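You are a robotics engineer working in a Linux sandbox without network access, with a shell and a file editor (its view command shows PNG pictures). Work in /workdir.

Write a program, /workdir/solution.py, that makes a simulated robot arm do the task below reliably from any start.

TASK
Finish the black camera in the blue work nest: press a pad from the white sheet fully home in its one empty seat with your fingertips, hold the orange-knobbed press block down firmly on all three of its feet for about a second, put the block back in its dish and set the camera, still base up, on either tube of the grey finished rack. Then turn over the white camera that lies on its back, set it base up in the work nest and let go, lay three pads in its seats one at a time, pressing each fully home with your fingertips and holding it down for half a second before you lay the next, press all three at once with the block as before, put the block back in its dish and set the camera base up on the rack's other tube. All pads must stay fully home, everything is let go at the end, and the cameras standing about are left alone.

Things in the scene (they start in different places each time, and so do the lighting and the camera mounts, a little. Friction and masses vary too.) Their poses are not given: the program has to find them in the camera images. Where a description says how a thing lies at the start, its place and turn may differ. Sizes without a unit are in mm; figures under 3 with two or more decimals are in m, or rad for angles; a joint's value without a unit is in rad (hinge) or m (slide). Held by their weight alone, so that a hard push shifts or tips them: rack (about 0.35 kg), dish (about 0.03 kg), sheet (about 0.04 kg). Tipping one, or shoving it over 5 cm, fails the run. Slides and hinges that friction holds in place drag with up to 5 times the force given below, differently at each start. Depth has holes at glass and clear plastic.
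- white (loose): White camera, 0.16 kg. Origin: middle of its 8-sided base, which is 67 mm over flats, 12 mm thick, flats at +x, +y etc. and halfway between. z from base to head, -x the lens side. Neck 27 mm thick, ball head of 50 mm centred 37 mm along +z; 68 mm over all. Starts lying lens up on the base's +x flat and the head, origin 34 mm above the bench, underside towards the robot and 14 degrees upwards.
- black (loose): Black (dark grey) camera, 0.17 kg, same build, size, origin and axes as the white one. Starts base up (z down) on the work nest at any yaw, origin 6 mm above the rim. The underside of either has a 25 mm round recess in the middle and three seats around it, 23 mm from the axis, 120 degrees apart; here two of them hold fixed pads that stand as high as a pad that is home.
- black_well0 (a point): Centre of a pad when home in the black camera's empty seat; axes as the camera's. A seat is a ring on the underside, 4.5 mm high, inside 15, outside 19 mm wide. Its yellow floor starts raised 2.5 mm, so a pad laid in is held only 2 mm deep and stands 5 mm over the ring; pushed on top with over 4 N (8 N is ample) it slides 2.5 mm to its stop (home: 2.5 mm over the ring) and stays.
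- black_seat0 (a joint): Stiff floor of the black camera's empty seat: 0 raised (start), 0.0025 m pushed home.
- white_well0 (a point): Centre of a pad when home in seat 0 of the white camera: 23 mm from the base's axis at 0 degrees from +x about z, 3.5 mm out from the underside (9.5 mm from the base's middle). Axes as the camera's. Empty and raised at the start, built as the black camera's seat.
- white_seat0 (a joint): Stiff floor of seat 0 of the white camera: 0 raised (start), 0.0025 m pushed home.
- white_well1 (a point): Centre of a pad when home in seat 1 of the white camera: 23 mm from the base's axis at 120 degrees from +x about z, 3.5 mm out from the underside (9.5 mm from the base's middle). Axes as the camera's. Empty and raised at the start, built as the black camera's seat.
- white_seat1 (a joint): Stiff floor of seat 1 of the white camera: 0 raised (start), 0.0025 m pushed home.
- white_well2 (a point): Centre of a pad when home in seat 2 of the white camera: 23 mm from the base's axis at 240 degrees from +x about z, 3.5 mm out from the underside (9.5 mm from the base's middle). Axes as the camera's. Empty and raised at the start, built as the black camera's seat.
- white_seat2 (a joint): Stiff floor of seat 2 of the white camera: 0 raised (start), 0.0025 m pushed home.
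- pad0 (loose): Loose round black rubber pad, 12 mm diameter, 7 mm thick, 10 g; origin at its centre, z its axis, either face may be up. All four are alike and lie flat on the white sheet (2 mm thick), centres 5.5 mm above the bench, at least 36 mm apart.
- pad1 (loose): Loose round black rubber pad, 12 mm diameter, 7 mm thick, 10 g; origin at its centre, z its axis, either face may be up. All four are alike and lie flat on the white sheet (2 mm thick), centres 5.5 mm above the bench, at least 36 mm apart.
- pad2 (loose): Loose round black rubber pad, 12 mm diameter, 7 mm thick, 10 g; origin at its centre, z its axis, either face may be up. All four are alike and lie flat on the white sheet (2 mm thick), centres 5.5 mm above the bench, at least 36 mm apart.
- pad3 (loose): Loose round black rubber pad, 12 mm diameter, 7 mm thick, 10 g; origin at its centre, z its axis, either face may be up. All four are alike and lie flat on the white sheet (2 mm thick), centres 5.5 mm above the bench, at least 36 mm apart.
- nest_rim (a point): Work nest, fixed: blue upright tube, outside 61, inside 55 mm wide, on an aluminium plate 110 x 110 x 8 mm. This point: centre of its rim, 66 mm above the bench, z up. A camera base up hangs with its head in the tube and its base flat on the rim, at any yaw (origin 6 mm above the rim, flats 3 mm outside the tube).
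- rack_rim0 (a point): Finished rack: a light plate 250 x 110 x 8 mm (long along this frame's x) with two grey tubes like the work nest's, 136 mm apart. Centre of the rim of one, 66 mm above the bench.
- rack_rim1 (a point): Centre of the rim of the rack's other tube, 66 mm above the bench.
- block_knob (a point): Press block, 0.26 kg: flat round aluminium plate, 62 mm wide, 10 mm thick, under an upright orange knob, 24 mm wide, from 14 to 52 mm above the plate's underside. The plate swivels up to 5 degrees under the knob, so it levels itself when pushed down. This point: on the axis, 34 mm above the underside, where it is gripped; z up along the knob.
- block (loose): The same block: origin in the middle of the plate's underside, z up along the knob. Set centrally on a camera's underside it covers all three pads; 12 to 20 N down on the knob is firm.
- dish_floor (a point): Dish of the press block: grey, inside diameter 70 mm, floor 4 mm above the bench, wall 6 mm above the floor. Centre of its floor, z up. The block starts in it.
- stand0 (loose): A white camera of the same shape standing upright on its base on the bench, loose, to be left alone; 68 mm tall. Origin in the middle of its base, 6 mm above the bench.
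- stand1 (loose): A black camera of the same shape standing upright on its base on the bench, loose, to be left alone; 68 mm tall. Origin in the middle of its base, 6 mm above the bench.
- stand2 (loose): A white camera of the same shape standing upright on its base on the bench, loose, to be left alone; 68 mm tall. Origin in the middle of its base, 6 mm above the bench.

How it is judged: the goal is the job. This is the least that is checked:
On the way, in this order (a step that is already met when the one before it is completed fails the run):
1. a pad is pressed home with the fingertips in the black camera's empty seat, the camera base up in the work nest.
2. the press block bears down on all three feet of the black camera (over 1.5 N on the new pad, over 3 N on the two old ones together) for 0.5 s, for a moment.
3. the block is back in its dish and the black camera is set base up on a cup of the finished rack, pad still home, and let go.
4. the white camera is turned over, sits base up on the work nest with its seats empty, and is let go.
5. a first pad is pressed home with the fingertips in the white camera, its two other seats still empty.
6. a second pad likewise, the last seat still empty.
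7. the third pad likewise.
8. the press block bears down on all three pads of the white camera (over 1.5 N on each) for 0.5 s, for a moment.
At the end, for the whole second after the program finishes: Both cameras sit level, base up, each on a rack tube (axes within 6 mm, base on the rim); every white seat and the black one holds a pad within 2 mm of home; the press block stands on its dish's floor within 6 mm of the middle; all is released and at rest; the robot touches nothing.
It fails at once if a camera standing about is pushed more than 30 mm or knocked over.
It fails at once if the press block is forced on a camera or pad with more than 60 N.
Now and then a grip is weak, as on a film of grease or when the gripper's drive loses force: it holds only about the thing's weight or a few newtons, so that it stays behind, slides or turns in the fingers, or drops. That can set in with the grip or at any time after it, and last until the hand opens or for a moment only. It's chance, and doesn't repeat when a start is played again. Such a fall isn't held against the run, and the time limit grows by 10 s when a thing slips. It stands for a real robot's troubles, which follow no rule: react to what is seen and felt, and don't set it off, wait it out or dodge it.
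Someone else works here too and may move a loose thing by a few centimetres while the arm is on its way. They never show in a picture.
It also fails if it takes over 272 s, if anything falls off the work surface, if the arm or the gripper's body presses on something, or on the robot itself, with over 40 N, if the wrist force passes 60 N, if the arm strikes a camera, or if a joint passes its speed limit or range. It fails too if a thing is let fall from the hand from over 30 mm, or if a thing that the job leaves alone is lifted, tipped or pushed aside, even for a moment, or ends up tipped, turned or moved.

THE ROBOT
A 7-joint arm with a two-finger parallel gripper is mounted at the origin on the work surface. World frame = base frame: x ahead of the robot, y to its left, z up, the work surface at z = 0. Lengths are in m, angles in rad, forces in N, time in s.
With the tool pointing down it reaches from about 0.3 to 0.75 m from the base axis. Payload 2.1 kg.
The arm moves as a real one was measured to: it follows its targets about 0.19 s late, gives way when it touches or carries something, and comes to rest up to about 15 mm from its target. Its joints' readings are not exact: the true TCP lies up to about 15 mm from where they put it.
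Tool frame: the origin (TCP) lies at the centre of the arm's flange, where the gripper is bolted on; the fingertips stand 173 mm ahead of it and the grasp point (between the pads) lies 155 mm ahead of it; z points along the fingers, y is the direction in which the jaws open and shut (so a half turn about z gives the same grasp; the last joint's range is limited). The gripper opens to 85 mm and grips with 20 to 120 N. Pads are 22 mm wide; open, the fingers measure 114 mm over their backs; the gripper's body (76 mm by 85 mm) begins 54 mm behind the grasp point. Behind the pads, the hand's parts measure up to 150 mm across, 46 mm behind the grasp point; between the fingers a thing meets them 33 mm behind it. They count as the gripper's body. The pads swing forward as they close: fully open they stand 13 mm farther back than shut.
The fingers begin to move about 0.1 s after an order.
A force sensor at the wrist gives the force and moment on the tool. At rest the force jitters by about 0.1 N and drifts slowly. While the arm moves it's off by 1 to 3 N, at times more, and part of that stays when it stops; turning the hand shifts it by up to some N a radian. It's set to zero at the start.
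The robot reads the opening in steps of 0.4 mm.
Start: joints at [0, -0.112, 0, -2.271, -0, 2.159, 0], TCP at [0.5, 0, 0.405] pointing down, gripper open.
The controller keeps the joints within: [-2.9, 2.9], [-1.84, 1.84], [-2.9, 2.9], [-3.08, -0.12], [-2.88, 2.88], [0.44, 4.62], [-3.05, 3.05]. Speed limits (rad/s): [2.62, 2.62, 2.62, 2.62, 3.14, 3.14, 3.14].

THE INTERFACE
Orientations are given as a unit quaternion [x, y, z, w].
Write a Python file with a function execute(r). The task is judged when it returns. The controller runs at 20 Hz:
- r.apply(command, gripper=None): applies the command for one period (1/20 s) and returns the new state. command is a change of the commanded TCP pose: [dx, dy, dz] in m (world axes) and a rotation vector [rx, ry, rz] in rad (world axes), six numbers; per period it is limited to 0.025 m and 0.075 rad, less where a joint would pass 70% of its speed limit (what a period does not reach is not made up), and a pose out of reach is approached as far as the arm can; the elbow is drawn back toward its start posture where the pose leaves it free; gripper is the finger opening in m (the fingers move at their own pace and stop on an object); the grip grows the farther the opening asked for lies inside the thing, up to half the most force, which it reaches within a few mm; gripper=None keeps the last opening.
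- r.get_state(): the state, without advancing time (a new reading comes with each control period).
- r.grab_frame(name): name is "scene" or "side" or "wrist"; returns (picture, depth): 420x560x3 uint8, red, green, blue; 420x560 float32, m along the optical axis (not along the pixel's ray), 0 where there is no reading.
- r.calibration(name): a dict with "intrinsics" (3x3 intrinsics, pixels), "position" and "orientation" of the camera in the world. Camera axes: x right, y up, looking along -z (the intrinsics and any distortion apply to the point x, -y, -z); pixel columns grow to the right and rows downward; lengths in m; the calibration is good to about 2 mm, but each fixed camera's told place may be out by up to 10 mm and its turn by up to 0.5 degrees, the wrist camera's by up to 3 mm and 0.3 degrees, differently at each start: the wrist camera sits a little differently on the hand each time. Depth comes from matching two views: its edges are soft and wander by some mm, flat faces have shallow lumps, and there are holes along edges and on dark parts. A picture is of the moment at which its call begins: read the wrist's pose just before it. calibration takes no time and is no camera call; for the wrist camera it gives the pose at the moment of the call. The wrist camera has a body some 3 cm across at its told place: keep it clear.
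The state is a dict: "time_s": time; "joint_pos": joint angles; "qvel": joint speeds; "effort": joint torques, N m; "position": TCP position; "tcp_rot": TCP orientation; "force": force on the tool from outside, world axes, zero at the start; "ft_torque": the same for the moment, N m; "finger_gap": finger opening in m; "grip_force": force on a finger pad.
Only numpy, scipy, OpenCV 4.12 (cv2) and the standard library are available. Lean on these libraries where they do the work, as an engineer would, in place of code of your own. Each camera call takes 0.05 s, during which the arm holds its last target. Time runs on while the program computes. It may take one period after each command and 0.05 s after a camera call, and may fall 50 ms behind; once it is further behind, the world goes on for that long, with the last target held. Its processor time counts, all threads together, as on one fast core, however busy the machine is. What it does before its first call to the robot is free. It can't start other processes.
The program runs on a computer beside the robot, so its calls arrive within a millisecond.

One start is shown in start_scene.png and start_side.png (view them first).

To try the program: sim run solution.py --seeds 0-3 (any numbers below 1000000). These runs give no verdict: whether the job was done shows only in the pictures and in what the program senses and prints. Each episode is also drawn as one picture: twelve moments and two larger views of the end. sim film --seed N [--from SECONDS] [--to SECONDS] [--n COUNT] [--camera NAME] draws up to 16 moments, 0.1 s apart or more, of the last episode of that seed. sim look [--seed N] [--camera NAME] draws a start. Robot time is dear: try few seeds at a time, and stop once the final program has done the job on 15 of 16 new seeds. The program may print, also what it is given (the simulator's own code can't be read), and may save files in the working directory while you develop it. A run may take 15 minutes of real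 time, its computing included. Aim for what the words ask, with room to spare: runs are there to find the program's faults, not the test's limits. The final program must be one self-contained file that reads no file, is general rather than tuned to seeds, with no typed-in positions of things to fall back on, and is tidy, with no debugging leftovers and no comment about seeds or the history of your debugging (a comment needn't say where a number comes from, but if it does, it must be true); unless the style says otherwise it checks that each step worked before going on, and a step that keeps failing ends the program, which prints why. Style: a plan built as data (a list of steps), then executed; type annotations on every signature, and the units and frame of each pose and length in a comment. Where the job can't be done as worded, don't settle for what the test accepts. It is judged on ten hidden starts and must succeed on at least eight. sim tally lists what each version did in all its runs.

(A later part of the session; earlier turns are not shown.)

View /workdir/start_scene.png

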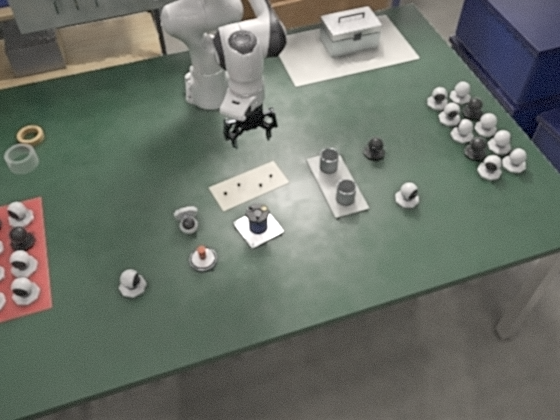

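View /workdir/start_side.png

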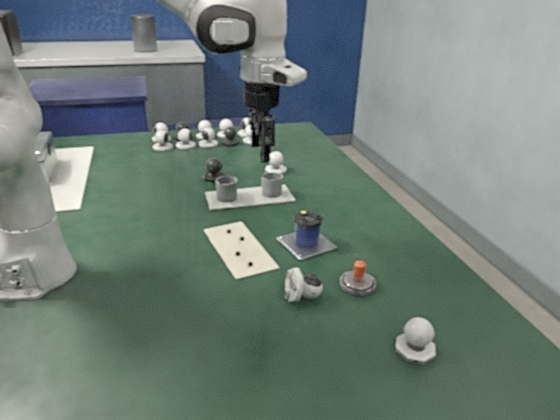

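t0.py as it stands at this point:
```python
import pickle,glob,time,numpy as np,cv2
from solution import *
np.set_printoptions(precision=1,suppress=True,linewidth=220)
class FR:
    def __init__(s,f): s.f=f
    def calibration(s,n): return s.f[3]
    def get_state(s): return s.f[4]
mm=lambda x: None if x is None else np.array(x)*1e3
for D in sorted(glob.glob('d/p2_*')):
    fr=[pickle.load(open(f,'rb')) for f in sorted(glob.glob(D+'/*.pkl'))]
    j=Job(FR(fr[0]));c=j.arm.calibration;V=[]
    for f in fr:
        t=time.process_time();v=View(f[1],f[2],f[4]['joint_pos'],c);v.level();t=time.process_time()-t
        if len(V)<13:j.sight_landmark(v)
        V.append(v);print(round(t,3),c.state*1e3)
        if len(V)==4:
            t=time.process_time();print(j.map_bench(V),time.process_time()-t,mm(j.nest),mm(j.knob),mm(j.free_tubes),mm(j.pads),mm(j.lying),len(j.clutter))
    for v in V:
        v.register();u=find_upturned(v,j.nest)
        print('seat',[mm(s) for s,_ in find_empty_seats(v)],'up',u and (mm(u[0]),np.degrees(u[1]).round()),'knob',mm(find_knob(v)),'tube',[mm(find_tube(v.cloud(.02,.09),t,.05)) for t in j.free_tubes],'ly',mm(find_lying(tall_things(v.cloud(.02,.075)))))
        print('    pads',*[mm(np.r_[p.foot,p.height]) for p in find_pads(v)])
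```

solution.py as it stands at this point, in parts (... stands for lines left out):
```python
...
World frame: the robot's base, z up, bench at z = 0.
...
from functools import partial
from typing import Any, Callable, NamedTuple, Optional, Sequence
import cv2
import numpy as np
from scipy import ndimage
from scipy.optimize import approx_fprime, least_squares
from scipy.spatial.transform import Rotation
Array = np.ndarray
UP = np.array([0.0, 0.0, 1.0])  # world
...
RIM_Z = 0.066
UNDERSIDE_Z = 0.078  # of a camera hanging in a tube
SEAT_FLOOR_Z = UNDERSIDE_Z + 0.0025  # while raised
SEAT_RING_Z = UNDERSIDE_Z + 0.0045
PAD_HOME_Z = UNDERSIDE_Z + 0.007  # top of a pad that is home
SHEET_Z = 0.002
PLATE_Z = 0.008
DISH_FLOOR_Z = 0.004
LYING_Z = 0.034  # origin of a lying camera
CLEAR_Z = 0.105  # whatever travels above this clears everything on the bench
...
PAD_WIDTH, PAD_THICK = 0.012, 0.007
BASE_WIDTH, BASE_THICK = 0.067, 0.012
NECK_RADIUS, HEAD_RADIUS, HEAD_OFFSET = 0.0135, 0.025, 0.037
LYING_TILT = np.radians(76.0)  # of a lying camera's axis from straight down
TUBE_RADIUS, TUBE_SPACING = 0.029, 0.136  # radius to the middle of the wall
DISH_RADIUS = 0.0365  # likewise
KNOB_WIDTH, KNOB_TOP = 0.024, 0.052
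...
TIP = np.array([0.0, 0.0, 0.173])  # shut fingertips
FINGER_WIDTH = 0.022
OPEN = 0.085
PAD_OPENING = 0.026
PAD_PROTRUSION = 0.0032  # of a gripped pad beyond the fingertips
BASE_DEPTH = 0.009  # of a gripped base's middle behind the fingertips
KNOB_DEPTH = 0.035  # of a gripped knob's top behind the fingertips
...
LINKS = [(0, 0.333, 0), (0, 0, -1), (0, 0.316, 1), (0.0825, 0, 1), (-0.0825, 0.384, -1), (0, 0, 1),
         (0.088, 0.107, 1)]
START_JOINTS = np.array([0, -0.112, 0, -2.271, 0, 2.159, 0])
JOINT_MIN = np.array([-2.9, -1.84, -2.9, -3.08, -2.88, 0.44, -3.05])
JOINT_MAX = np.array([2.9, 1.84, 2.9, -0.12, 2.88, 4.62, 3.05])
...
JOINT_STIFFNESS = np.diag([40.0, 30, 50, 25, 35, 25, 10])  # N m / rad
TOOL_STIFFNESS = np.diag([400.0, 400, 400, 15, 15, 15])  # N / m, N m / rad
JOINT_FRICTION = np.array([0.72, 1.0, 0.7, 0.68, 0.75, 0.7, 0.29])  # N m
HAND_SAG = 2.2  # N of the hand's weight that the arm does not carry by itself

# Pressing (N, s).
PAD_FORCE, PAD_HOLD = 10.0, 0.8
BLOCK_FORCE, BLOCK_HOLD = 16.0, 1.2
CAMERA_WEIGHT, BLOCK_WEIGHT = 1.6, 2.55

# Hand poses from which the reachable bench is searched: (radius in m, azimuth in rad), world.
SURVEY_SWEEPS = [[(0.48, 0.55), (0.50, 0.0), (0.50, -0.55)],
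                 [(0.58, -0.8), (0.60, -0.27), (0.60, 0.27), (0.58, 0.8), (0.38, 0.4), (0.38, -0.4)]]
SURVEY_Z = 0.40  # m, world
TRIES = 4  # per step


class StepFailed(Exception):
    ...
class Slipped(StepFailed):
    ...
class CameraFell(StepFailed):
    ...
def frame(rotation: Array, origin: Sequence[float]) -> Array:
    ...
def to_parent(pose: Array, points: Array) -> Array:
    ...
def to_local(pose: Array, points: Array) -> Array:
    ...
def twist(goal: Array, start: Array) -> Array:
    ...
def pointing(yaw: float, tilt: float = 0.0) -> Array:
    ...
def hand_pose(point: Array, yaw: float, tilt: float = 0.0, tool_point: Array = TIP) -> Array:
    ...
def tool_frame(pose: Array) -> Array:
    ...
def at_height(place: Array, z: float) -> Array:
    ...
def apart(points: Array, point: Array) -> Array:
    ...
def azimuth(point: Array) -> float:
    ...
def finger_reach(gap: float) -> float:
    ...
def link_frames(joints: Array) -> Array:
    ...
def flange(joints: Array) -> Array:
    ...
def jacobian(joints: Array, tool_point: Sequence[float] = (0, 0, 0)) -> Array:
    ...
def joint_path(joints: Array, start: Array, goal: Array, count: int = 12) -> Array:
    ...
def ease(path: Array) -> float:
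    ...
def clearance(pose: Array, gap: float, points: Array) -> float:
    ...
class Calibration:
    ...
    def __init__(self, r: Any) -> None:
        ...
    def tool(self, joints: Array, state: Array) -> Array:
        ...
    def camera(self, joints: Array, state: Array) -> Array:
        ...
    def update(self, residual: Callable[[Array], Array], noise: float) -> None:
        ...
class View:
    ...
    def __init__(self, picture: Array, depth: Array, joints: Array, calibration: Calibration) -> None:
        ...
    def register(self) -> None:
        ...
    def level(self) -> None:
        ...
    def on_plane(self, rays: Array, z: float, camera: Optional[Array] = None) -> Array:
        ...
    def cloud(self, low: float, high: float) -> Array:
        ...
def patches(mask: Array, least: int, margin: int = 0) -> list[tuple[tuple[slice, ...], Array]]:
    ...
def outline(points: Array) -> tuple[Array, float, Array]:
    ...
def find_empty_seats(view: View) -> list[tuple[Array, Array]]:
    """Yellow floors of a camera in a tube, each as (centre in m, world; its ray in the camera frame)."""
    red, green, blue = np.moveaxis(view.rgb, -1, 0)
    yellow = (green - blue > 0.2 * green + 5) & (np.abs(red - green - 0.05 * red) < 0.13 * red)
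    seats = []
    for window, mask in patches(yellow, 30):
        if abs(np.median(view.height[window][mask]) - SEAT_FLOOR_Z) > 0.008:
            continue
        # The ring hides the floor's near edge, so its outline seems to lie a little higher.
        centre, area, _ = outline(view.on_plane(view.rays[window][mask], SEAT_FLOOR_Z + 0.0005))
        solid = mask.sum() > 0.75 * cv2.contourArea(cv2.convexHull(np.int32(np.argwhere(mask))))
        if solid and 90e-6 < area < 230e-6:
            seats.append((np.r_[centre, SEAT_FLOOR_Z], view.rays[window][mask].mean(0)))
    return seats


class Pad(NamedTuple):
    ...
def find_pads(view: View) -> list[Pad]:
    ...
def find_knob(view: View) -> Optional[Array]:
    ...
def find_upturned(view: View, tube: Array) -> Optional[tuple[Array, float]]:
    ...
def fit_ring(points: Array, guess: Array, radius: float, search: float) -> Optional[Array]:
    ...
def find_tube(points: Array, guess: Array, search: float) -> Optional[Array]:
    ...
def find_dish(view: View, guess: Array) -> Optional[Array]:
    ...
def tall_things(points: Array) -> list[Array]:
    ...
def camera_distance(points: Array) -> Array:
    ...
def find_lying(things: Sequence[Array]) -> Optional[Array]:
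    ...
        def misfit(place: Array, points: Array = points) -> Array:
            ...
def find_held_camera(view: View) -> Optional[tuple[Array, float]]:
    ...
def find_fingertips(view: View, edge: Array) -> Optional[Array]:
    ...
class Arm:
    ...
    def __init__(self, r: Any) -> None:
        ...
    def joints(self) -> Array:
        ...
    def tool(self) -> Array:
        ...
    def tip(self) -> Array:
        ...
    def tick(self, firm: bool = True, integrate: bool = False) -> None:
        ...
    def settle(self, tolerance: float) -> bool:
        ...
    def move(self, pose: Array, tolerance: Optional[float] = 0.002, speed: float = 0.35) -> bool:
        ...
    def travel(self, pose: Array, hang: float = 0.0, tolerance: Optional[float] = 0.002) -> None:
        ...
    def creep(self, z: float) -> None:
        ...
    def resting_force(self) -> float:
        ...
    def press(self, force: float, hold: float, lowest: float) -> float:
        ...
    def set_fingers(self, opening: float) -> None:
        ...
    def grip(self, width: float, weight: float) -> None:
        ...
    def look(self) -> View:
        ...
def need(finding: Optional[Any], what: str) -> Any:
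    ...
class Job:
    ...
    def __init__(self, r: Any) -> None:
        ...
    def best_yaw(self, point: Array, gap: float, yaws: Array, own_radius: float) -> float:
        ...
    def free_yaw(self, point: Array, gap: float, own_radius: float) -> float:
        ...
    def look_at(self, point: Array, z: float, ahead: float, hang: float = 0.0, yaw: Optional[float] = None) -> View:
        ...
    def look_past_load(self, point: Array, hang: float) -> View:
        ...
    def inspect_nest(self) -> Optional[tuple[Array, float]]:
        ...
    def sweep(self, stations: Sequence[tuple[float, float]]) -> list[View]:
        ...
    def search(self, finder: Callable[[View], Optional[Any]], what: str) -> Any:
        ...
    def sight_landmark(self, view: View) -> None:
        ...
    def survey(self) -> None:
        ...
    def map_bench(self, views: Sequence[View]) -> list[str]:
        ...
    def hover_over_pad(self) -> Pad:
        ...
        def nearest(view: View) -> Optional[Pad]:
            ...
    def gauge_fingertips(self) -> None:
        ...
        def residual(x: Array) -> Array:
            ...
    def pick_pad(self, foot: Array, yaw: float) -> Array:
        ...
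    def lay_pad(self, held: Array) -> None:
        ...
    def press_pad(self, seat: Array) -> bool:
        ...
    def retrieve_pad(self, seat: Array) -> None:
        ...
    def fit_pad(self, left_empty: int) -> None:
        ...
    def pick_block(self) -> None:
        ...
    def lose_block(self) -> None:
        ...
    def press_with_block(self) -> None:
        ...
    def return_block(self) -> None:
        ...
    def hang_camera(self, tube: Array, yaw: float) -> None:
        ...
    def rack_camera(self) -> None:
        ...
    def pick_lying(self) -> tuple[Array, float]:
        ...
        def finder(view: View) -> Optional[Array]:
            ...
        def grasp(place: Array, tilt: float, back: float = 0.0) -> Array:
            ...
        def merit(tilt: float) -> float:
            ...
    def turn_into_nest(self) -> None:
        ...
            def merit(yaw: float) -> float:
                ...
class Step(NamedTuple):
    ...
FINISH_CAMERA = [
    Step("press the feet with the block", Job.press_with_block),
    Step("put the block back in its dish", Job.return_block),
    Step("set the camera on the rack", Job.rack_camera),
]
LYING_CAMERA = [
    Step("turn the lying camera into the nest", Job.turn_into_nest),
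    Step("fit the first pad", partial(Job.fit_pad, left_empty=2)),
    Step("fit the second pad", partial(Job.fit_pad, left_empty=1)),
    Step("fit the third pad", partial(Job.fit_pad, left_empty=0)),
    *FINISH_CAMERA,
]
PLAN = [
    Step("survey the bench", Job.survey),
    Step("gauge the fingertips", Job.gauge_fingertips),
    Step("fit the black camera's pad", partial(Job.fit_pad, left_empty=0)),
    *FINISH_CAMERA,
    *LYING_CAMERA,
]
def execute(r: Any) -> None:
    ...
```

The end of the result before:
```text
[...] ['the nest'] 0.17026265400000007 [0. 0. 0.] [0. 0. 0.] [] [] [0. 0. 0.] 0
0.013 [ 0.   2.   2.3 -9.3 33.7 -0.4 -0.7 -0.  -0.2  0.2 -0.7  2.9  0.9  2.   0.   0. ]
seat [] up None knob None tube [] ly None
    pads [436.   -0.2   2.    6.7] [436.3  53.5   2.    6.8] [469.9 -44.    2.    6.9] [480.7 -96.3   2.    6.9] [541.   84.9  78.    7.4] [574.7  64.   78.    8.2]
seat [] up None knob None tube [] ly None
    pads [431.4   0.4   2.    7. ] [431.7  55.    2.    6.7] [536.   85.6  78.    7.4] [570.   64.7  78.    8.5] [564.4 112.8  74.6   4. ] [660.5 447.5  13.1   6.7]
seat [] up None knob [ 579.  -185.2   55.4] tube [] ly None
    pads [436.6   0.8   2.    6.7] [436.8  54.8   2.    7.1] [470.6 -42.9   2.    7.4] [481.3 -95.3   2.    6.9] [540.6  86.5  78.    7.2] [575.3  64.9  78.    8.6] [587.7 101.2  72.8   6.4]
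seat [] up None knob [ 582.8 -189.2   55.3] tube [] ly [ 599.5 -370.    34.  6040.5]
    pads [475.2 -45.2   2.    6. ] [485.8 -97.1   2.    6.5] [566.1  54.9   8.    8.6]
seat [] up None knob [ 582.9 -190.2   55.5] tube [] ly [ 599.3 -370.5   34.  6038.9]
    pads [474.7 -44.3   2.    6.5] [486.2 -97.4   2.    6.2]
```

```bash
cd /workdir; cat > t1.py <<'E'
import pickle,glob,time,numpy as np,cv2
from solution import *
np.set_printoptions(precision=2,suppress=True,linewidth=220)
class FR:
    def __init__(s,f): s.f=f
    def calibration(s,n): return s.f[3]
    def get_state(s): return s.f[4]
T=[]
for D in sorted(glob.glob('d/p2_*')):
    fr=[pickle.load(open(f,'rb')) for f in sorted(glob.glob(D+'/*.pkl'))]
    j=Job(FR(fr[0]));c=j.arm.calibration
    for f in fr:
        v=View(f[1],f[2],f[4]['joint_pos'],c);v.level()
        red, green, blue = np.moveaxis(v.rgb, -1, 0)
        for w,m in patches((green-blue>20)&(abs(red-green-.05*red)<.13*red)&(v.height>.07),30,12):
            print(np.median(v.rgb[w][m],0),m.sum(),outline(v.on_plane(v.rays[w][m],.081))[1]*1e6);T.append(cv2.resize(f[1][w],(300,300),interpolation=0))
T+=[T[0]*0]*20
cv2.imwrite('d/m.png',np.vstack([np.hstack(T[i:i+5]) for i in (0,5,10)])[...,::-1])
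E
python3 t1.py
```

View /workdir/d/m.png

```text
[213. 204. 150.] 322 154.63591766613536
[224. 214. 159.] 179 151.75971932976972
[213. 205. 154.] 172 149.94059830682818
[194. 184. 133.] 627 147.15952573437244
[218. 208. 151.] 504 150.71427570970263
[226. 215. 158.] 591 150.60407684987877
[216. 206. 148.] 687 150.1359529234469
[210. 200. 145.] 711 147.34620910685044
[201. 192. 140.] 381 72.04283010517247
[191. 184. 134.] 150 89.99620299693197
[211.  203.  152.5] 140 147.45275284559466
[208.  200.  148.5] 132 142.6913558158558
[208. 200. 150.] 142 154.48170921229757
[210.5 204.  156. ] 84 53.25025647622533
[214. 205. 150.] 168 154.3133454155177
[220. 211. 157.] 169 155.83220862899907
```

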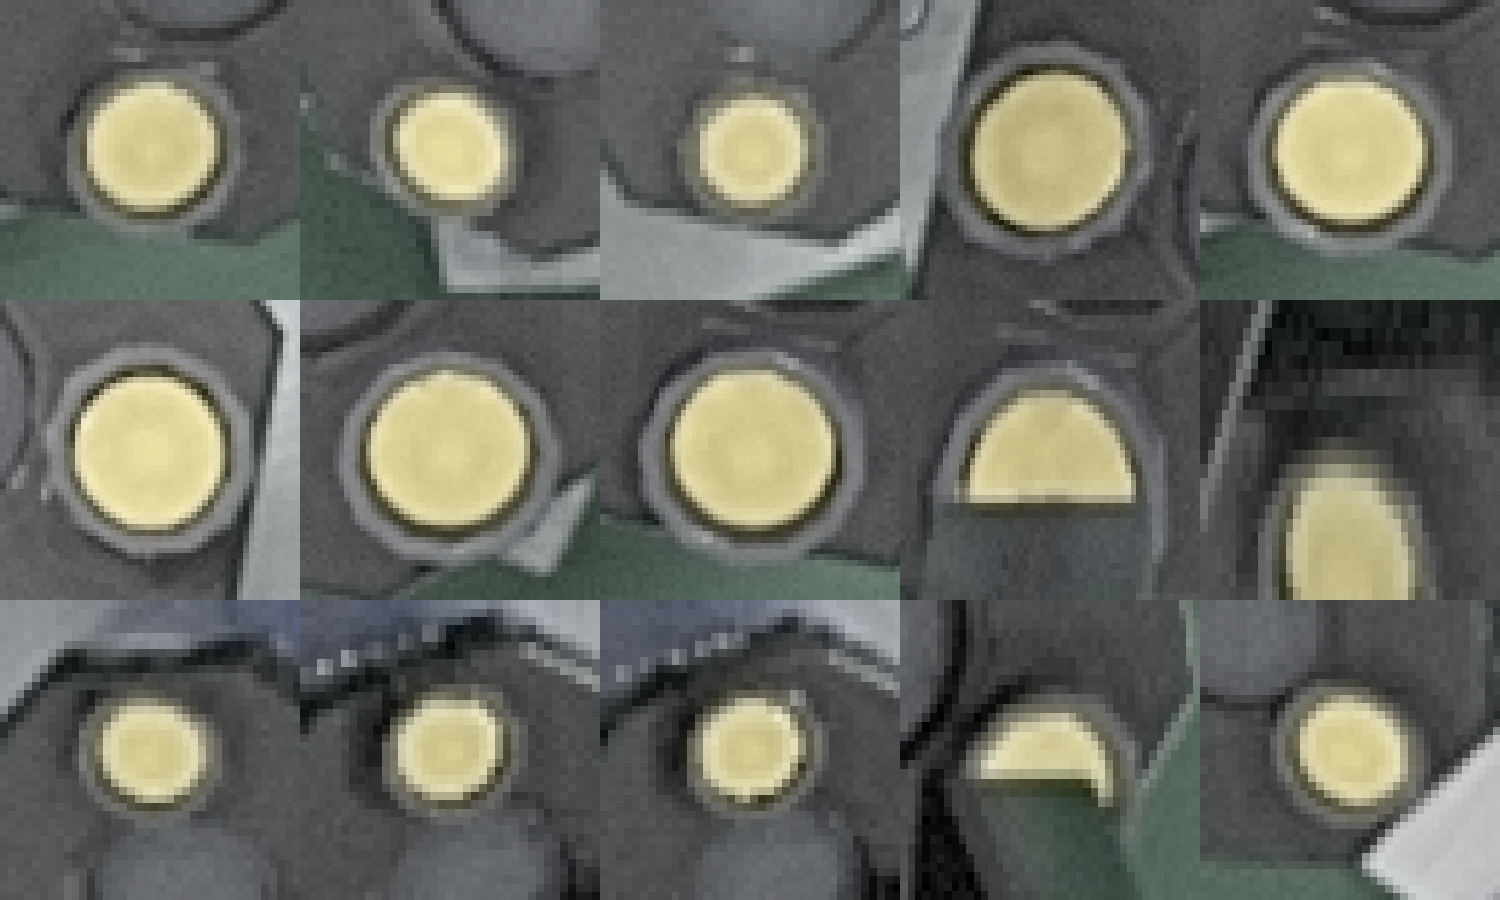

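```bash
cd /workdir; cat > ed.py <<'E'
def ed(*pairs):
    s=open('solution.py').read()
    for a,b in zip(pairs[::2],pairs[1::2]):
        assert s.count(a)==1,(s.count(a),a)
        s=s.replace(a,b)
    open('solution.py','w').write(s)
E
python3 - <<'E'
from ed import ed
ed('''    yellow = (green - blue > 0.2 * green + 5) & (np.abs(red - green - 0.05 * red) < 0.13 * red)
''','''    yellowness = np.minimum(red, green) - blue
    yellow = (yellowness > 18) & (red < 1.22 * green) & ((view.height > RIM_Z) | ~view.valid)
''','''        # The ring hides''','''        mask &= yellowness[window] > 0.5 * np.percentile(yellowness[window][mask], 80)
        # The ring hides''','90e-6 < area < 230e-6','112e-6 < area < 200e-6',
'[[(0.48, 0.55), (0.50, 0.0), (0.50, -0.55)],','[[(0.47, 0.5), (0.55, 0.0), (0.52, -0.45)],')
E
cat > dev.py <<'E'
import pickle, os, sys, shutil
exec(compile(open('solution.py').read(),'solution.py','exec'))
_execute=execute
np.set_printoptions(precision=1,suppress=True,linewidth=200)
class Rec:
    def __init__(s,r):
        s.r=r;s.D='d/r_%d'%(r.calibration('scene')['position'][2]*1e6);shutil.rmtree(s.D,ignore_errors=True);os.makedirs(s.D);s.log=[];s.txt=open(s.D+'/trace.txt','w');print(s.D)
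    def get_state(s): return s.r.get_state()
    def calibration(s,n): return s.r.calibration(n)
    def grab_frame(s,n): return s.r.grab_frame(n)
    def apply(s,c,g=None):
        st=s.r.apply(c,g);a=ARM[0];s.log.append((st,a.goal.copy(),a.calibration.state.copy(),a.push,a.trim.copy(),g,a.held_width));return st
ARM=[None]
def fmt(x):
    if isinstance(x,(np.ndarray,float)): return str(np.array(x)*1e3) if np.size(x)<8 else '..'
    if isinstance(x,(list,tuple)): return '('+' '.join(fmt(y) for y in x)+')'
    return str(x) if isinstance(x,(bool,np.bool_,type(None),int)) else ''
def tr(*a):
    r=ARM[0].r;print('%.2f'%ARM[0].state['time_s'],*a,file=r.txt,flush=True)
def wrap(f,extra=lambda:''):
    def g(*a,**k):
        t=ARM[0].state['time_s'];o=f(*a,**k);tr(f.__name__,fmt(a),'->',fmt(o),'dt %.2f'%(ARM[0].state['time_s']-t),extra());return o
    return g
for n in 'find_empty_seats find_pads find_knob find_upturned find_tube find_dish find_lying find_held_camera find_fingertips'.split(): globals()[n]=wrap(globals()[n])
ex=lambda:'tip %s err %s gap %.1f gf %.0f F %s'%(fmt(ARM[0].tip),fmt(ARM[0].tip-ARM[0].goal[:3]),ARM[0].state['finger_gap']*1e3,ARM[0].state['grip_force'],ARM[0].state['force'])+' yt %s'%np.degrees(ARM[0].goal[3:])
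for n in 'settle creep press set_fingers'.split(): setattr(Arm,n,wrap(getattr(Arm,n),ex))
_i=Arm.__init__
def i(s,r): _i(s,r);ARM[0]=s
Arm.__init__=i
_l=Arm.look
def l(s):
    v=_l(s);c=s.calibration;pickle.dump((v.rgb.astype('uint8'),v.depth,v.joints,c.state,c.mount,c.intrinsics),open(s.r.D+'/%06.2f.pkl'%s.state['time_s'],'wb'));tr('look',c.state[:14]*1e3);return v
Arm.look=l
def execute(r):
    r=Rec(r)
    try: _execute(r)
    finally: pickle.dump(r.log,open(r.D+'/log.p','wb'))
E
cat > mont.py <<'E'
import sys,glob,pickle,cv2,numpy as np
D=sys.argv[1];a,b=map(float,sys.argv[2:4]);n=int(sys.argv[4]) if len(sys.argv)>4 else 4
T=[]
for f in sorted(glob.glob('d/r_%s*/*.pkl'%D)):
    t=float(f.split('/')[-1][:-4])
    if a<=t<=b:
        im=pickle.load(open(f,'rb'))[0][...,::-1].copy();cv2.putText(im,str(t),(5,25),0,.9,(0,0,255),2);T.append(cv2.resize(im,(1680//n,1260//n),interpolation=cv2.INTER_AREA))
while len(T)%n:T.append(T[0]*0)
cv2.imwrite('d/m.png',np.vstack([np.hstack(T[i:i+n]) for i in range(0,len(T),n)]))
E
OMP_NUM_THREADS=1 python3 t0.py | grep -v "pads\|^0"; time sim run dev.py --seeds 1; cat d/r_*/trace.txt | cut -c1-220
```

```text
[] 0.24853973099999999 [519.3  65.5  66. ] [ 631.1 -135.5   55.3] [[506.5 295.9  66. ]
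 [369.8 286.7  66. ]] [[ 465.6  -62.1    2. ]
 [ 468.  -114.     2. ]
 [ 431.6 -149.6    2. ]
 [ 439.1 -211.4    2. ]] [ 503.3 -301.8   34. ] 2371
seat [array([540.1,  64.7,  80.5])] up (array([517.8,  69.4,  78. ]), np.float64(33.0)) knob None tube [None, None] ly None
seat [array([540. ,  64.8,  80.5])] up (array([517.4,  69.5,  78. ]), np.float64(33.0)) knob None tube [array([503.1, 298.9,  66. ]), array([366.9, 289.6,  66. ])] ly None
seat [array([540.3,  64.6,  80.5])] up (array([518.4,  68.8,  78. ]), np.float64(37.0)) knob [ 630.5 -130.2   55.4] tube [array([503.3, 299.2,  66. ]), None] ly None
seat [] up None knob [ 630.6 -131.8   55.3] tube [None, None] ly [ 503.4 -298.1   34.  5692.5]
seat [] up None knob None tube [None, None] ly [ 503.2 -297.9   34.  5692.3]
seat [] up None knob [ 630.3 -131.4   55.8] tube [None, None] ly None
seat [] up None knob None tube [None, None] ly None
seat [] up None knob None tube [array([503.7, 299.7,  66. ]), array([367.3, 290.1,  66. ])] ly None
seat [array([540.2,  64.6,  80.5])] up (array([519.9,  70.1,  78. ]), np.float64(34.0)) knob [ 630.5 -128.2   55.6] tube [None, None] ly None
seat [array([540.1,  64.6,  80.5])] up (array([518.2,  68.9,  78. ]), np.float64(33.0)) knob None tube [None, None] ly None
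seat [array([540. ,  64.7,  80.5])] up (array([522. ,  66.9,  78. ]), np.float64(34.0)) knob None tube [None, None] ly None
seat [array([540. ,  64.9,  80.5])] up (array([517.8,  69.2,  78. ]), np.float64(34.0)) knob None tube [None, None] ly None
seat [array([540. ,  64.7,  80.5])] up (array([518.1,  69.3,  78. ]), np.float64(33.0)) knob None tube [None, None] ly None
seat [] up (array([520.8,  67.3,  78. ]), np.float64(33.0)) knob None tube [None, None] ly None
[] 0.21833476399999996 [ 694.7 -118.8   66. ] [ 549.3 -235.5   55.7] [[681.5 167.6  66. ]
 [548.2 190.7  66. ]] [[514.4 -70.1   2. ]
 [490.7 -38.6   2. ]
 [486.4  25.9   2. ]
 [461.3  65.3   2. ]] [ 581.1 -368.6   34. ] 2589
seat [] up None knob None tube [None, array([547.6, 190.9,  66. ])] ly None
seat [] up None knob None tube [array([681.9, 167. ,  66. ]), array([547.3, 189.9,  66. ])] ly None
seat [array([ 671.9, -118.4,   80.5])] up (array([ 694.8, -118.3,   78. ]), np.float64(5.0)) knob [ 550.1 -234.7   55.8] tube [array([681.8, 168.1,  66. ]), array([547.5, 190.3,  66. ])] ly None
seat [array([ 672. , -119.1,   80.5])] up (array([ 694.7, -119. ,   78. ]), np.float64(2.0)) knob [ 548.6 -236.2   55.6] tube [None, None] ly [ 580.8 -369.3   34.  5767.1]
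seat [array([ 671.9, -119. ,   80.5])] up (array([ 694.7, -118.7,   78. ]), np.float64(5.0)) knob [ 548.3 -236.3   55.4] tube [None, None] ly [ 580.2 -369.7   34.  5776.6]
[] 0.18043107199999975 [561.4  83.6  66. ] [ 580.1 -188.5   55.4] [[539.6 375.8  66. ]
 [406.9 410.   66. ]] [[434.4  50.8   2. ]
 [434.9  -2.9   2. ]
 [469.3 -46.3   2. ]
 [480.9 -98.5   2. ]] [ 598.9 -370.8   34. ] 2123
seat [] up (array([560.3,  82.2,  78. ]), np.float64(13.0)) knob None tube [None, None] ly None
seat [array([572.9, 103.7,  80.5])] up (array([561. ,  84.4,  78. ]), np.float64(14.0)) knob None tube [array([539.7, 376.2,  66. ]), array([406.7, 410.2,  66. ])] ly None
seat [array([573.3, 103.2,  80.5])] up (array([561.7,  83.2,  78. ]), np.float64(16.0)) knob [ 580.3 -186.9   55.4] tube [None, None] ly None
seat [] up None knob [ 580.  -189.8   55.4] tube [None, None] ly [ 599.2 -370.1   34.  -241.2]
seat [] up None knob [ 580.2 -190.8   55.5] tube [None, None] ly [ 599.2 -370.3   34.  6048.7]
seed 1: ran (38.99 s, 0.19 s of it while the program computed)
  peaks (forces smoothed over 0.04 s; joint_speed as a share of its limit): {'wrist_N': 9.49, 'joint_speed': 0.2}
  printed:
    d/r_1370464
      6.1 s  done: survey the bench
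     13.8 s  failed to gauge the fingertips: could not see the fingertips
     21.7 s  failed to gauge the fingertips: could not see the fingertips
     29.6 s  failed to gauge the fingertips: could not see the fingertips
     37.6 s  failed to gauge the fingertips: could not see the fingertips
    Stopping: could not gauge the fingertips in 4 tries.
seed 1 drawn, picture: /workdir/pics/film_8_1.png
1 run
0.05 look [ 0.   5.9 -3.9 -5.3 30.8  0.2 -0.6 -0.  -0.1  0.3 -0.   1.4  0.4  0.4]
2.10 settle ( 2.0) -> True dt 0.60 tip [412.4 225.9 399.6] err [-0.1  0.6 -0.4] gap 84.8 gf 0 F [0.5 1.2 0.4] yt [28.6  0. ]
2.15 look [  0.   -0.7   2.6 -10.9  31.4  -1.1  -1.7   0.1  -0.1   0.3   0.    1.6   0.4   2.3]
4.05 settle ( 2.0) -> True dt 0.55 tip [550.3  -0.4 399.8] err [ 0.3 -0.4 -0.2] gap 84.8 gf 0 F [-0.3  0.3 -0.2] yt [0. 0.]
4.10 look [ 0.   1.3  4.4 -8.8 31.7 -1.3 -1.4  0.1 -0.1  0.   0.1  1.5  0.4  2.8]
6.05 settle ( 2.0) -> True dt 0.65 tip [ 467.5 -227.3  400.1] err [-0.7 -1.1  0.1] gap 84.8 gf 0 F [-1.  -0.5  0.3] yt [-25.8   0. ]
6.10 look [ 0.   0.3  3.5 -9.9 31.8 -1.  -1.9  0.1 -0.1  0.1  0.2  1.5  0.4  2.7]
6.10 find_empty_seats () -> (([544.4  58.   80.5] [ 122.5  106.6 1000. ])) dt 0.00 
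6.10 find_empty_seats () -> (([540.1  61.8  80.5] [-460.8  -74.7 1000. ])) dt 0.00 
6.10 find_empty_seats () -> (([543.3  63.9  80.5] [ 105.4 -161.4 1000. ])) dt 0.00 
6.10 find_empty_seats () -> () dt 0.00 
6.10 find_empty_seats () -> (([541.4  61.7  80.5] [ 122.5  106.6 1000. ])) dt 0.00 
6.10 find_upturned ( [528.6  71. ]) -> ([519.   66.3  78. ] 558.5053606381855) dt 0.00 
6.10 find_empty_seats () -> (([541.3  62.   80.5] [-460.8  -74.7 1000. ])) dt 0.00 
6.10 find_upturned ( [528.6  71. ]) -> ([519.   66.9  78. ] 523.5987755982989) dt 0.00 
6.10 find_empty_seats () -> (([541.6  62.   80.5] [ 105.4 -161.4 1000. ])) dt 0.00 
6.10 find_upturned ( [528.6  71. ]) -> ([519.4  66.6  78. ] 558.5053606381855) dt 0.00 
6.10 find_empty_seats () -> () dt 0.00 
6.10 find_knob () -> None dt 0.00 
6.10 find_knob () -> None dt 0.00 
6.10 find_knob () -> [ 631.5 -133.5   55.9] dt 0.00 
6.10 find_knob () -> [ 631.1 -136.5   55.5] dt 0.00 
6.10 find_tube (.. [372.  292.9] 30.0) -> [370.1 287.7  66. ] dt 0.00 
6.10 find_tube (.. [395.9 496.5] 30.0) -> None dt 0.00 
6.10 find_tube (.. [509.7 301.2] 30.0) -> [506.  297.3  66. ] dt 0.00 
6.10 find_tube (.. [ 520.1 -313.9] 30.0) -> None dt 0.00 
6.10 find_tube (.. [528.6  71. ] 30.0) -> None dt 0.00 
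6.10 find_tube (.. [ 639.7 -134.9] 30.0) -> None dt 0.00 
6.10 find_tube (.. [ 664.2 -375.2] 30.0) -> None dt 0.00 
6.10 find_tube (.. [693.  380.4] 30.0) -> None dt 0.00 
6.10 find_lying ((.. .. .. .. .. .. .. ..)) -> [ 503.  -300.8   34.  5688.1] dt 0.00 
6.10 find_pads () -> (([ 431.5 -148.8    2. ] 6.683621234074677 ..) ([465.6 -61.3   2. ] 7.177765196912697 ..) ([ 467.9 -113.2    2. ] 6.86798536435991 ..) ([503.6  49.5  78. ] 7.271911974859712 ..) ([513.5  90.   74.3] 
6.10 find_pads () -> (([465.2 -60.9   2. ] 6.679069754786216 ..) ([503.6  49.4  78. ] 8.220995989967395 ..) ([511.8  88.3  78. ] 7.467792902739342 ..) ([686.7 370.4  12.8] 5.741034402953149 ..)) dt 0.00 
6.10 find_pads () -> (([ 431.7 -148.6    2. ] 7.129941683266111 ..) ([ 438.8 -210.3    2. ] 7.063558995873464 ..) ([466.1 -61.1   2. ] 7.019512332817696 ..) ([ 467.9 -113.3    2. ] 6.464595941379825 ..) ([503.7  48.5  78
6.10 find_pads () -> (([503.6  49.4  78. ] 6.755746394561085 ..) ([465.5 -62.    2. ] 6.8790791072457225 ..) ([ 431.6 -149.4    2. ] 6.222737086592933 ..) ([ 468.  -113.8    2. ] 6.3412354732282346 ..) ([ 439.2 -211.1   
8.39 settle ( 2.0) -> True dt 0.35 tip [539.1  69.1 149.4] err [ 0.2  0.  -0.6] gap 84.8 gf 0 F [0.4 0.2 0.3] yt [7.3 0. ]
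8.44 look [  0.    0.3   3.   -7.7  31.1  -3.5 -11.   -0.2  -1.4   0.6   0.1   2.1   0.3   2.6]
8.44 find_empty_seats () -> (([541.1  62.8  80.5] [ -92.6   49.9 1000. ])) dt 0.00 
8.64 settle ( 2.0) -> True dt 0.10 tip [539.6  69.7 149.9] err [ 0.7  0.6 -0.1] gap 84.8 gf 0 F [-0.   0.5  0.3] yt [7.3 0. ]
8.69 look [  0.    0.3   2.8  -7.8  31.4  -3.5 -11.5  -0.1  -1.5   0.6   0.    1.8   0.2   2.6]
8.69 find_empty_seats () -> (([541.   62.8  80.5] [ -91.9   49.8 1000. ])) dt 0.00 
8.69 find_upturned ( [519.   66.6  66. ]) -> ([519.1  67.3  78. ] 575.9586531581288) dt 0.00 
10.14 settle ( 2.0) -> True dt 0.40 tip [466.6 -61.7 105.1] err [ 1.1 -0.4  0.1] gap 84.8 gf 0 F [ 0.3 -0.2  0.4] yt [-7.5  0. ]
10.19 look [  0.    0.4   2.8  -8.1  31.3  -3.1 -11.3  -0.1  -1.4   0.5   0.    1.9   0.2   2.6]
10.19 find_pads () -> (([ 431.4 -148.3    2. ] 6.932228847366627 ..) ([465.3 -60.9   2. ] 6.98342999242714 ..) ([ 467.5 -112.7    2. ] 6.901168398210797 ..) ([503.6  50.1  78. ] 7.474107224109905 ..)) dt 0.00 
11.49 settle ( 2.0) -> True dt 0.55 tip [475.8 -62.3  32.2] err [ 0.5 -0.1  0.2] gap 25.9 gf 0 F [ 0.3 -0.1 -0.3] yt [-7.5  0. ]
11.54 look [  0.    0.3   2.7  -8.2  31.3  -3.1 -11.3  -0.1  -1.4   0.4   0.    1.9   0.2   2.6]
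11.54 find_pads () -> (([ 431.5 -146.5    2. ] 6.854702616948191 ..) ([465.3 -60.9   2. ] 6.962638440144629 ..) ([ 467.5 -112.7    2. ] 7.094677832801308 ..) ([515.5  35.6   8. ] 3.179611404198146 ..)) dt 0.00 
12.44 settle ( 1.0) -> True dt 0.45 tip [461.9 -60.5  15.2] err [ 0.6 -0.1  0.2] gap 0.0 gf 0 F [-0.  -0.2  0.7] yt [-7.5  0. ]
13.79 press ( 4000.0 150.0 1.734723475976807e-15) -> 8.821807570164292 dt 1.35 tip [458.3 -60.1   8.9] err [-3.   0.3  0.1] gap -0.0 gf 3 F [-0.7  0.5  5.5] yt [-7.5  0. ]
13.84 look [  0.    0.3   2.6  -8.5  31.2  -2.9 -11.3  -0.1  -1.4   0.4   0.    2.    0.2   2.6]
13.84 find_fingertips ( [-11.   0. 173.]) -> None dt 0.00 
14.89 settle ( 12.0) -> True dt 0.20 tip [464.4 -60.8 107.8] err [ 3.1 -0.5  2.8] gap 0.0 gf 0 F [0.1 0.1 0.4] yt [-7.5  0. ]
16.24 settle ( 2.0) -> True dt 0.35 tip [538.1  69.  149.3] err [-0.8 -0.1 -0.7] gap 0.0 gf 0 F [-0.1  0.7  0.2] yt [7.3 0. ]
16.29 look [  0.    0.4   2.7  -8.6  31.2  -2.7 -11.3  -0.1  -1.4   0.3  -0.    2.    0.2   2.6]
16.29 find_empty_seats () -> (([540.8  62.9  80.5] [ -90.6   51.6 1000. ])) dt 0.00 
16.49 settle ( 2.0) -> True dt 0.10 tip [538.8  69.2 149.9] err [-0.1  0.1 -0.1] gap 0.0 gf 0 F [-0.1  0.4  0.3] yt [7.3 0. ]
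16.54 look [  0.    0.4   2.7  -8.6  31.4  -2.8 -11.5  -0.   -1.4   0.3  -0.    1.9   0.2   2.6]
16.54 find_empty_seats () -> (([540.8  62.8  80.5] [ -90.6   48.1 1000. ])) dt 0.00 
16.54 find_upturned ( [519.   66.6  66. ]) -> ([522.4  66.4  78. ] 593.4119456780721) dt 0.00 
17.99 settle ( 2.0) -> True dt 0.40 tip [466.3 -61.1 104.9] err [ 1.  -0.2 -0.1] gap 0.0 gf 0 F [-0.2  0.3 -0.1] yt [-7.5  0. ]
18.04 look [  0.    0.5   2.7  -8.5  31.5  -2.7 -11.5  -0.1  -1.4   0.3  -0.    1.8   0.1   2.6]
18.04 find_pads () -> (([ 431.6 -148.1    2. ] 6.897665239973823 ..) ([466.3 -61.    2. ] 7.047620302307239 ..) ([ 468.2 -112.8    2. ] 7.005549998847102 ..) ([503.4  50.2  78. ] 7.391309365902806 ..)) dt 0.00 
19.39 settle ( 2.0) -> True dt 0.60 tip [476.7 -62.4  32.2] err [ 0.5 -0.1  0.2] gap 25.9 gf 0 F [ 0.5 -0.  -0.3] yt [-7.5  0. ]
19.44 look [  0.    0.5   2.7  -8.5  31.5  -2.7 -11.5  -0.1  -1.4   0.3  -0.    1.8   0.1   2.6]
19.44 find_pads () -> (([ 431.8 -146.4    2. ] 6.775452439259172 ..) ([466.5 -61.2   2. ] 6.969378693326221 ..) ([ 468.1 -112.8    2. ] 7.063636047373478 ..) ([515.4  35.8   8. ] 3.4255118604860915 ..)) dt 0.00 
20.34 settle ( 1.0) -> True dt 0.45 tip [463.2 -60.7  15.1] err [ 0.6 -0.   0.1] gap 0.0 gf 0 F [-0.1  0.3 -0. ] yt [-7.5  0. ]
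21.69 press ( 4000.0 150.0 1.734723475976807e-15) -> 8.71805005305723 dt 1.35 tip [460.3 -60.4   8.8] err [-2.3  0.2  0.1] gap -0.0 gf 2 F [-1.1  1.   5.1] yt [-7.5  0. ]
21.74 look [  0.    0.5   2.7  -8.6  31.5  -2.7 -11.5  -0.1  -1.4   0.2  -0.    1.8   0.1   2.6]
21.74 find_fingertips ( [-11.   0. 173.]) -> None dt 0.00 
22.79 settle ( 12.0) -> True dt 0.20 tip [465.4 -61.6 107.7] err [ 2.9 -1.   2.7] gap 0.0 gf 0 F [ 0.5 -0.4  1. ] yt [-7.5  0. ]
24.14 settle ( 2.0) -> True dt 0.35 tip [538.2  68.8 149.4] err [-0.7 -0.3 -0.6] gap 0.0 gf 0 F [ 0.   0.8 -0.5] yt [7.3 0. ]
24.19 look [  0.    0.6   2.7  -8.7  31.5  -2.6 -11.5  -0.1  -1.4   0.2  -0.    1.8   0.1   2.6]
24.19 find_empty_seats () -> (([540.7  62.9  80.5] [ -89.    51.5 1000. ])) dt 0.00 
24.39 settle ( 2.0) -> True dt 0.10 tip [538.8  69.  149.9] err [-0.1 -0.2 -0.1] gap 0.0 gf 0 F [-0.2  0.5  0. ] yt [7.3 0. ]
24.44 look [  0.    0.5   2.7  -8.6  31.5  -2.7 -11.6  -0.   -1.4   0.2  -0.    1.8   0.1   2.6]
24.44 find_empty_seats () -> (([540.7  62.8  80.5] [ -89.1   47.7 1000. ])) dt 0.00 
24.44 find_upturned ( [519.   66.6  66. ]) -> ([522.6  67.1  78. ] 575.9586531581288) dt 0.00 
25.89 settle ( 2.0) -> True dt 0.40 tip [467.4 -61.5 104.8] err [ 1.  -0.4 -0.2] gap 0.0 gf 0 F [-0.1  0.4 -0. ] yt [-7.5  0. ]
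25.94 look [  0.    0.6   2.7  -8.6  31.5  -2.6 -11.5  -0.1  -1.4   0.2  -0.    1.8   0.1   2.6]
25.94 find_pads () -> (([ 432.1 -148.1    2. ] 7.06883399843606 ..) ([467.5 -61.2   2. ] 6.9262491416673955 ..) ([ 469.  -113.2    2. ] 6.949267996575303 ..) ([492.3  50.2  54.7] 4.774595069209207 ..) ([503.2  50.2  78. 
27.24 settle ( 2.0) -> True dt 0.55 tip [478.  -62.7  32.2] err [ 0.5 -0.2  0.2] gap 25.9 gf 0 F [-0.1  0.1 -0.2] yt [-7.5  0. ]
27.29 look [  0.    0.6   2.7  -8.5  31.5  -2.6 -11.5  -0.1  -1.4   0.2  -0.    1.8   0.1   2.6]
27.29 find_pads () -> (([ 432.2 -146.4    2. ] 6.915426267392083 ..) ([467.7 -61.2   2. ] 6.901107334333134 ..) ([ 468.9 -113.1    2. ] 7.066341108457753 ..) ([514.8  35.6   8. ] 3.207267647886161 ..)) dt 0.00 
28.19 settle ( 1.0) -> True dt 0.45 tip [464.2 -60.8  15.1] err [ 0.5 -0.1  0.1] gap 0.0 gf 0 F [0.3 0.4 0.2] yt [-7.5  0. ]
29.54 press ( 4000.0 150.0 1.734723475976807e-15) -> 8.63630242764718 dt 1.35 tip [461.1 -60.6   8.8] err [-2.6  0.2  0.1] gap -0.0 gf 3 F [-0.6  0.4  5.3] yt [-7.5  0. ]
29.59 look [  0.    0.6   2.6  -8.6  31.5  -2.6 -11.5  -0.   -1.4   0.2  -0.1   1.8   0.1   2.6]
29.59 find_fingertips ( [-11.   0. 173.]) -> None dt 0.00 
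30.64 settle ( 12.0) -> True dt 0.20 tip [466.6 -61.5 107.8] err [ 2.9 -0.7  2.8] gap 0.0 gf 0 F [-0.1 -0.3  0.8] yt [-7.5  0. ]
31.99 settle ( 2.0) -> True dt 0.35 tip [538.1  68.8 149.3] err [-0.8 -0.4 -0.7] gap 0.0 gf 0 F [ 0.1  0.8 -0.2] yt [7.3 0. ]
32.04 look [  0.    0.6   2.6  -8.7  31.5  -2.6 -11.5  -0.   -1.4   0.2  -0.1   1.8   0.1   2.6]
32.04 find_empty_seats () -> (([540.7  62.7  80.5] [ -89.6   51.2 1000. ])) dt 0.00 
32.24 settle ( 2.0) -> True dt 0.10 tip [538.8  69.  149.9] err [-0.1 -0.1 -0.1] gap 0.0 gf 0 F [ 0.1  0.2 -0.1] yt [7.3 0. ]
32.29 look [  0.    0.6   2.6  -8.6  31.5  -2.6 -11.5  -0.   -1.4   0.2  -0.1   1.8   0.1   2.6]
32.29 find_empty_seats () -> (([540.8  62.6  80.5] [ -89.8   48.4 1000. ])) dt 0.00 
32.29 find_upturned ( [519.   66.6  66. ]) -> ([518.9  67.1  78. ] 593.4119456780721) dt 0.00 
33.74 settle ( 2.0) -> True dt 0.40 tip [468.7 -61.5 105.2] err [ 1.  -0.3  0.2] gap 0.0 gf 0 F [-0.2  0.2 -0. ] yt [-7.5  0. ]
33.79 look [  0.    0.6   2.6  -8.6  31.5  -2.6 -11.5  -0.1  -1.4   0.2  -0.1   1.8   0.1   2.6]
33.79 find_pads () -> (([ 432.6 -148.     2. ] 6.855499872147827 ..) ([468.8 -61.6   2. ] 6.851531307378381 ..) ([ 469.7 -113.3    2. ] 6.948951411131304 ..) ([503.3  50.2  78. ] 7.469720391998058 ..)) dt 0.00 
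35.14 settle ( 2.0) -> True dt 0.60 tip [479.1 -63.   32.1] err [ 0.4 -0.1  0.1] gap 25.9 gf 0 F [0.1 0.3 0.3] yt [-7.5  0. ]
35.19 look [  0.    0.6   2.6  -8.6  31.4  -2.6 -11.5  -0.1  -1.4   0.2  -0.1   1.8   0.1   2.6]
35.19 find_pads () -> (([ 432.7 -146.4    2. ] 6.866141446433646 ..) ([469.  -61.7   2. ] 6.975561989734098 ..) ([ 469.6 -113.4    2. ] 7.119020542316889 ..) ([515.1  35.6   8. ] 3.1277289615864317 ..)) dt 0.00 
36.24 settle ( 1.0) -> True dt 0.60 tip [465.1 -61.2  14.9] err [ 0.  -0.  -0.1] gap 0.0 gf 0 F [-0.3  0.2  0.3] yt [-7.5  0. ]
37.59 press ( 4000.0 150.0 1.734723475976807e-15) -> 8.595276396409751 dt 1.35 tip [462.  -61.    8.8] err [-3.   0.2  0.2] gap -0.0 gf 3 F [-1.1  0.6  5. ] yt [-7.5  0. ]
37.64 look [  0.    0.6   2.6  -8.6  31.4  -2.6 -11.5  -0.1  -1.4   0.2  -0.1   1.8   0.1   2.6]
37.64 find_fingertips ( [-11.   0. 173.]) -> None dt 0.00 

real	0m45.233s
user	0m0.020s
sys	0m0.010s
```

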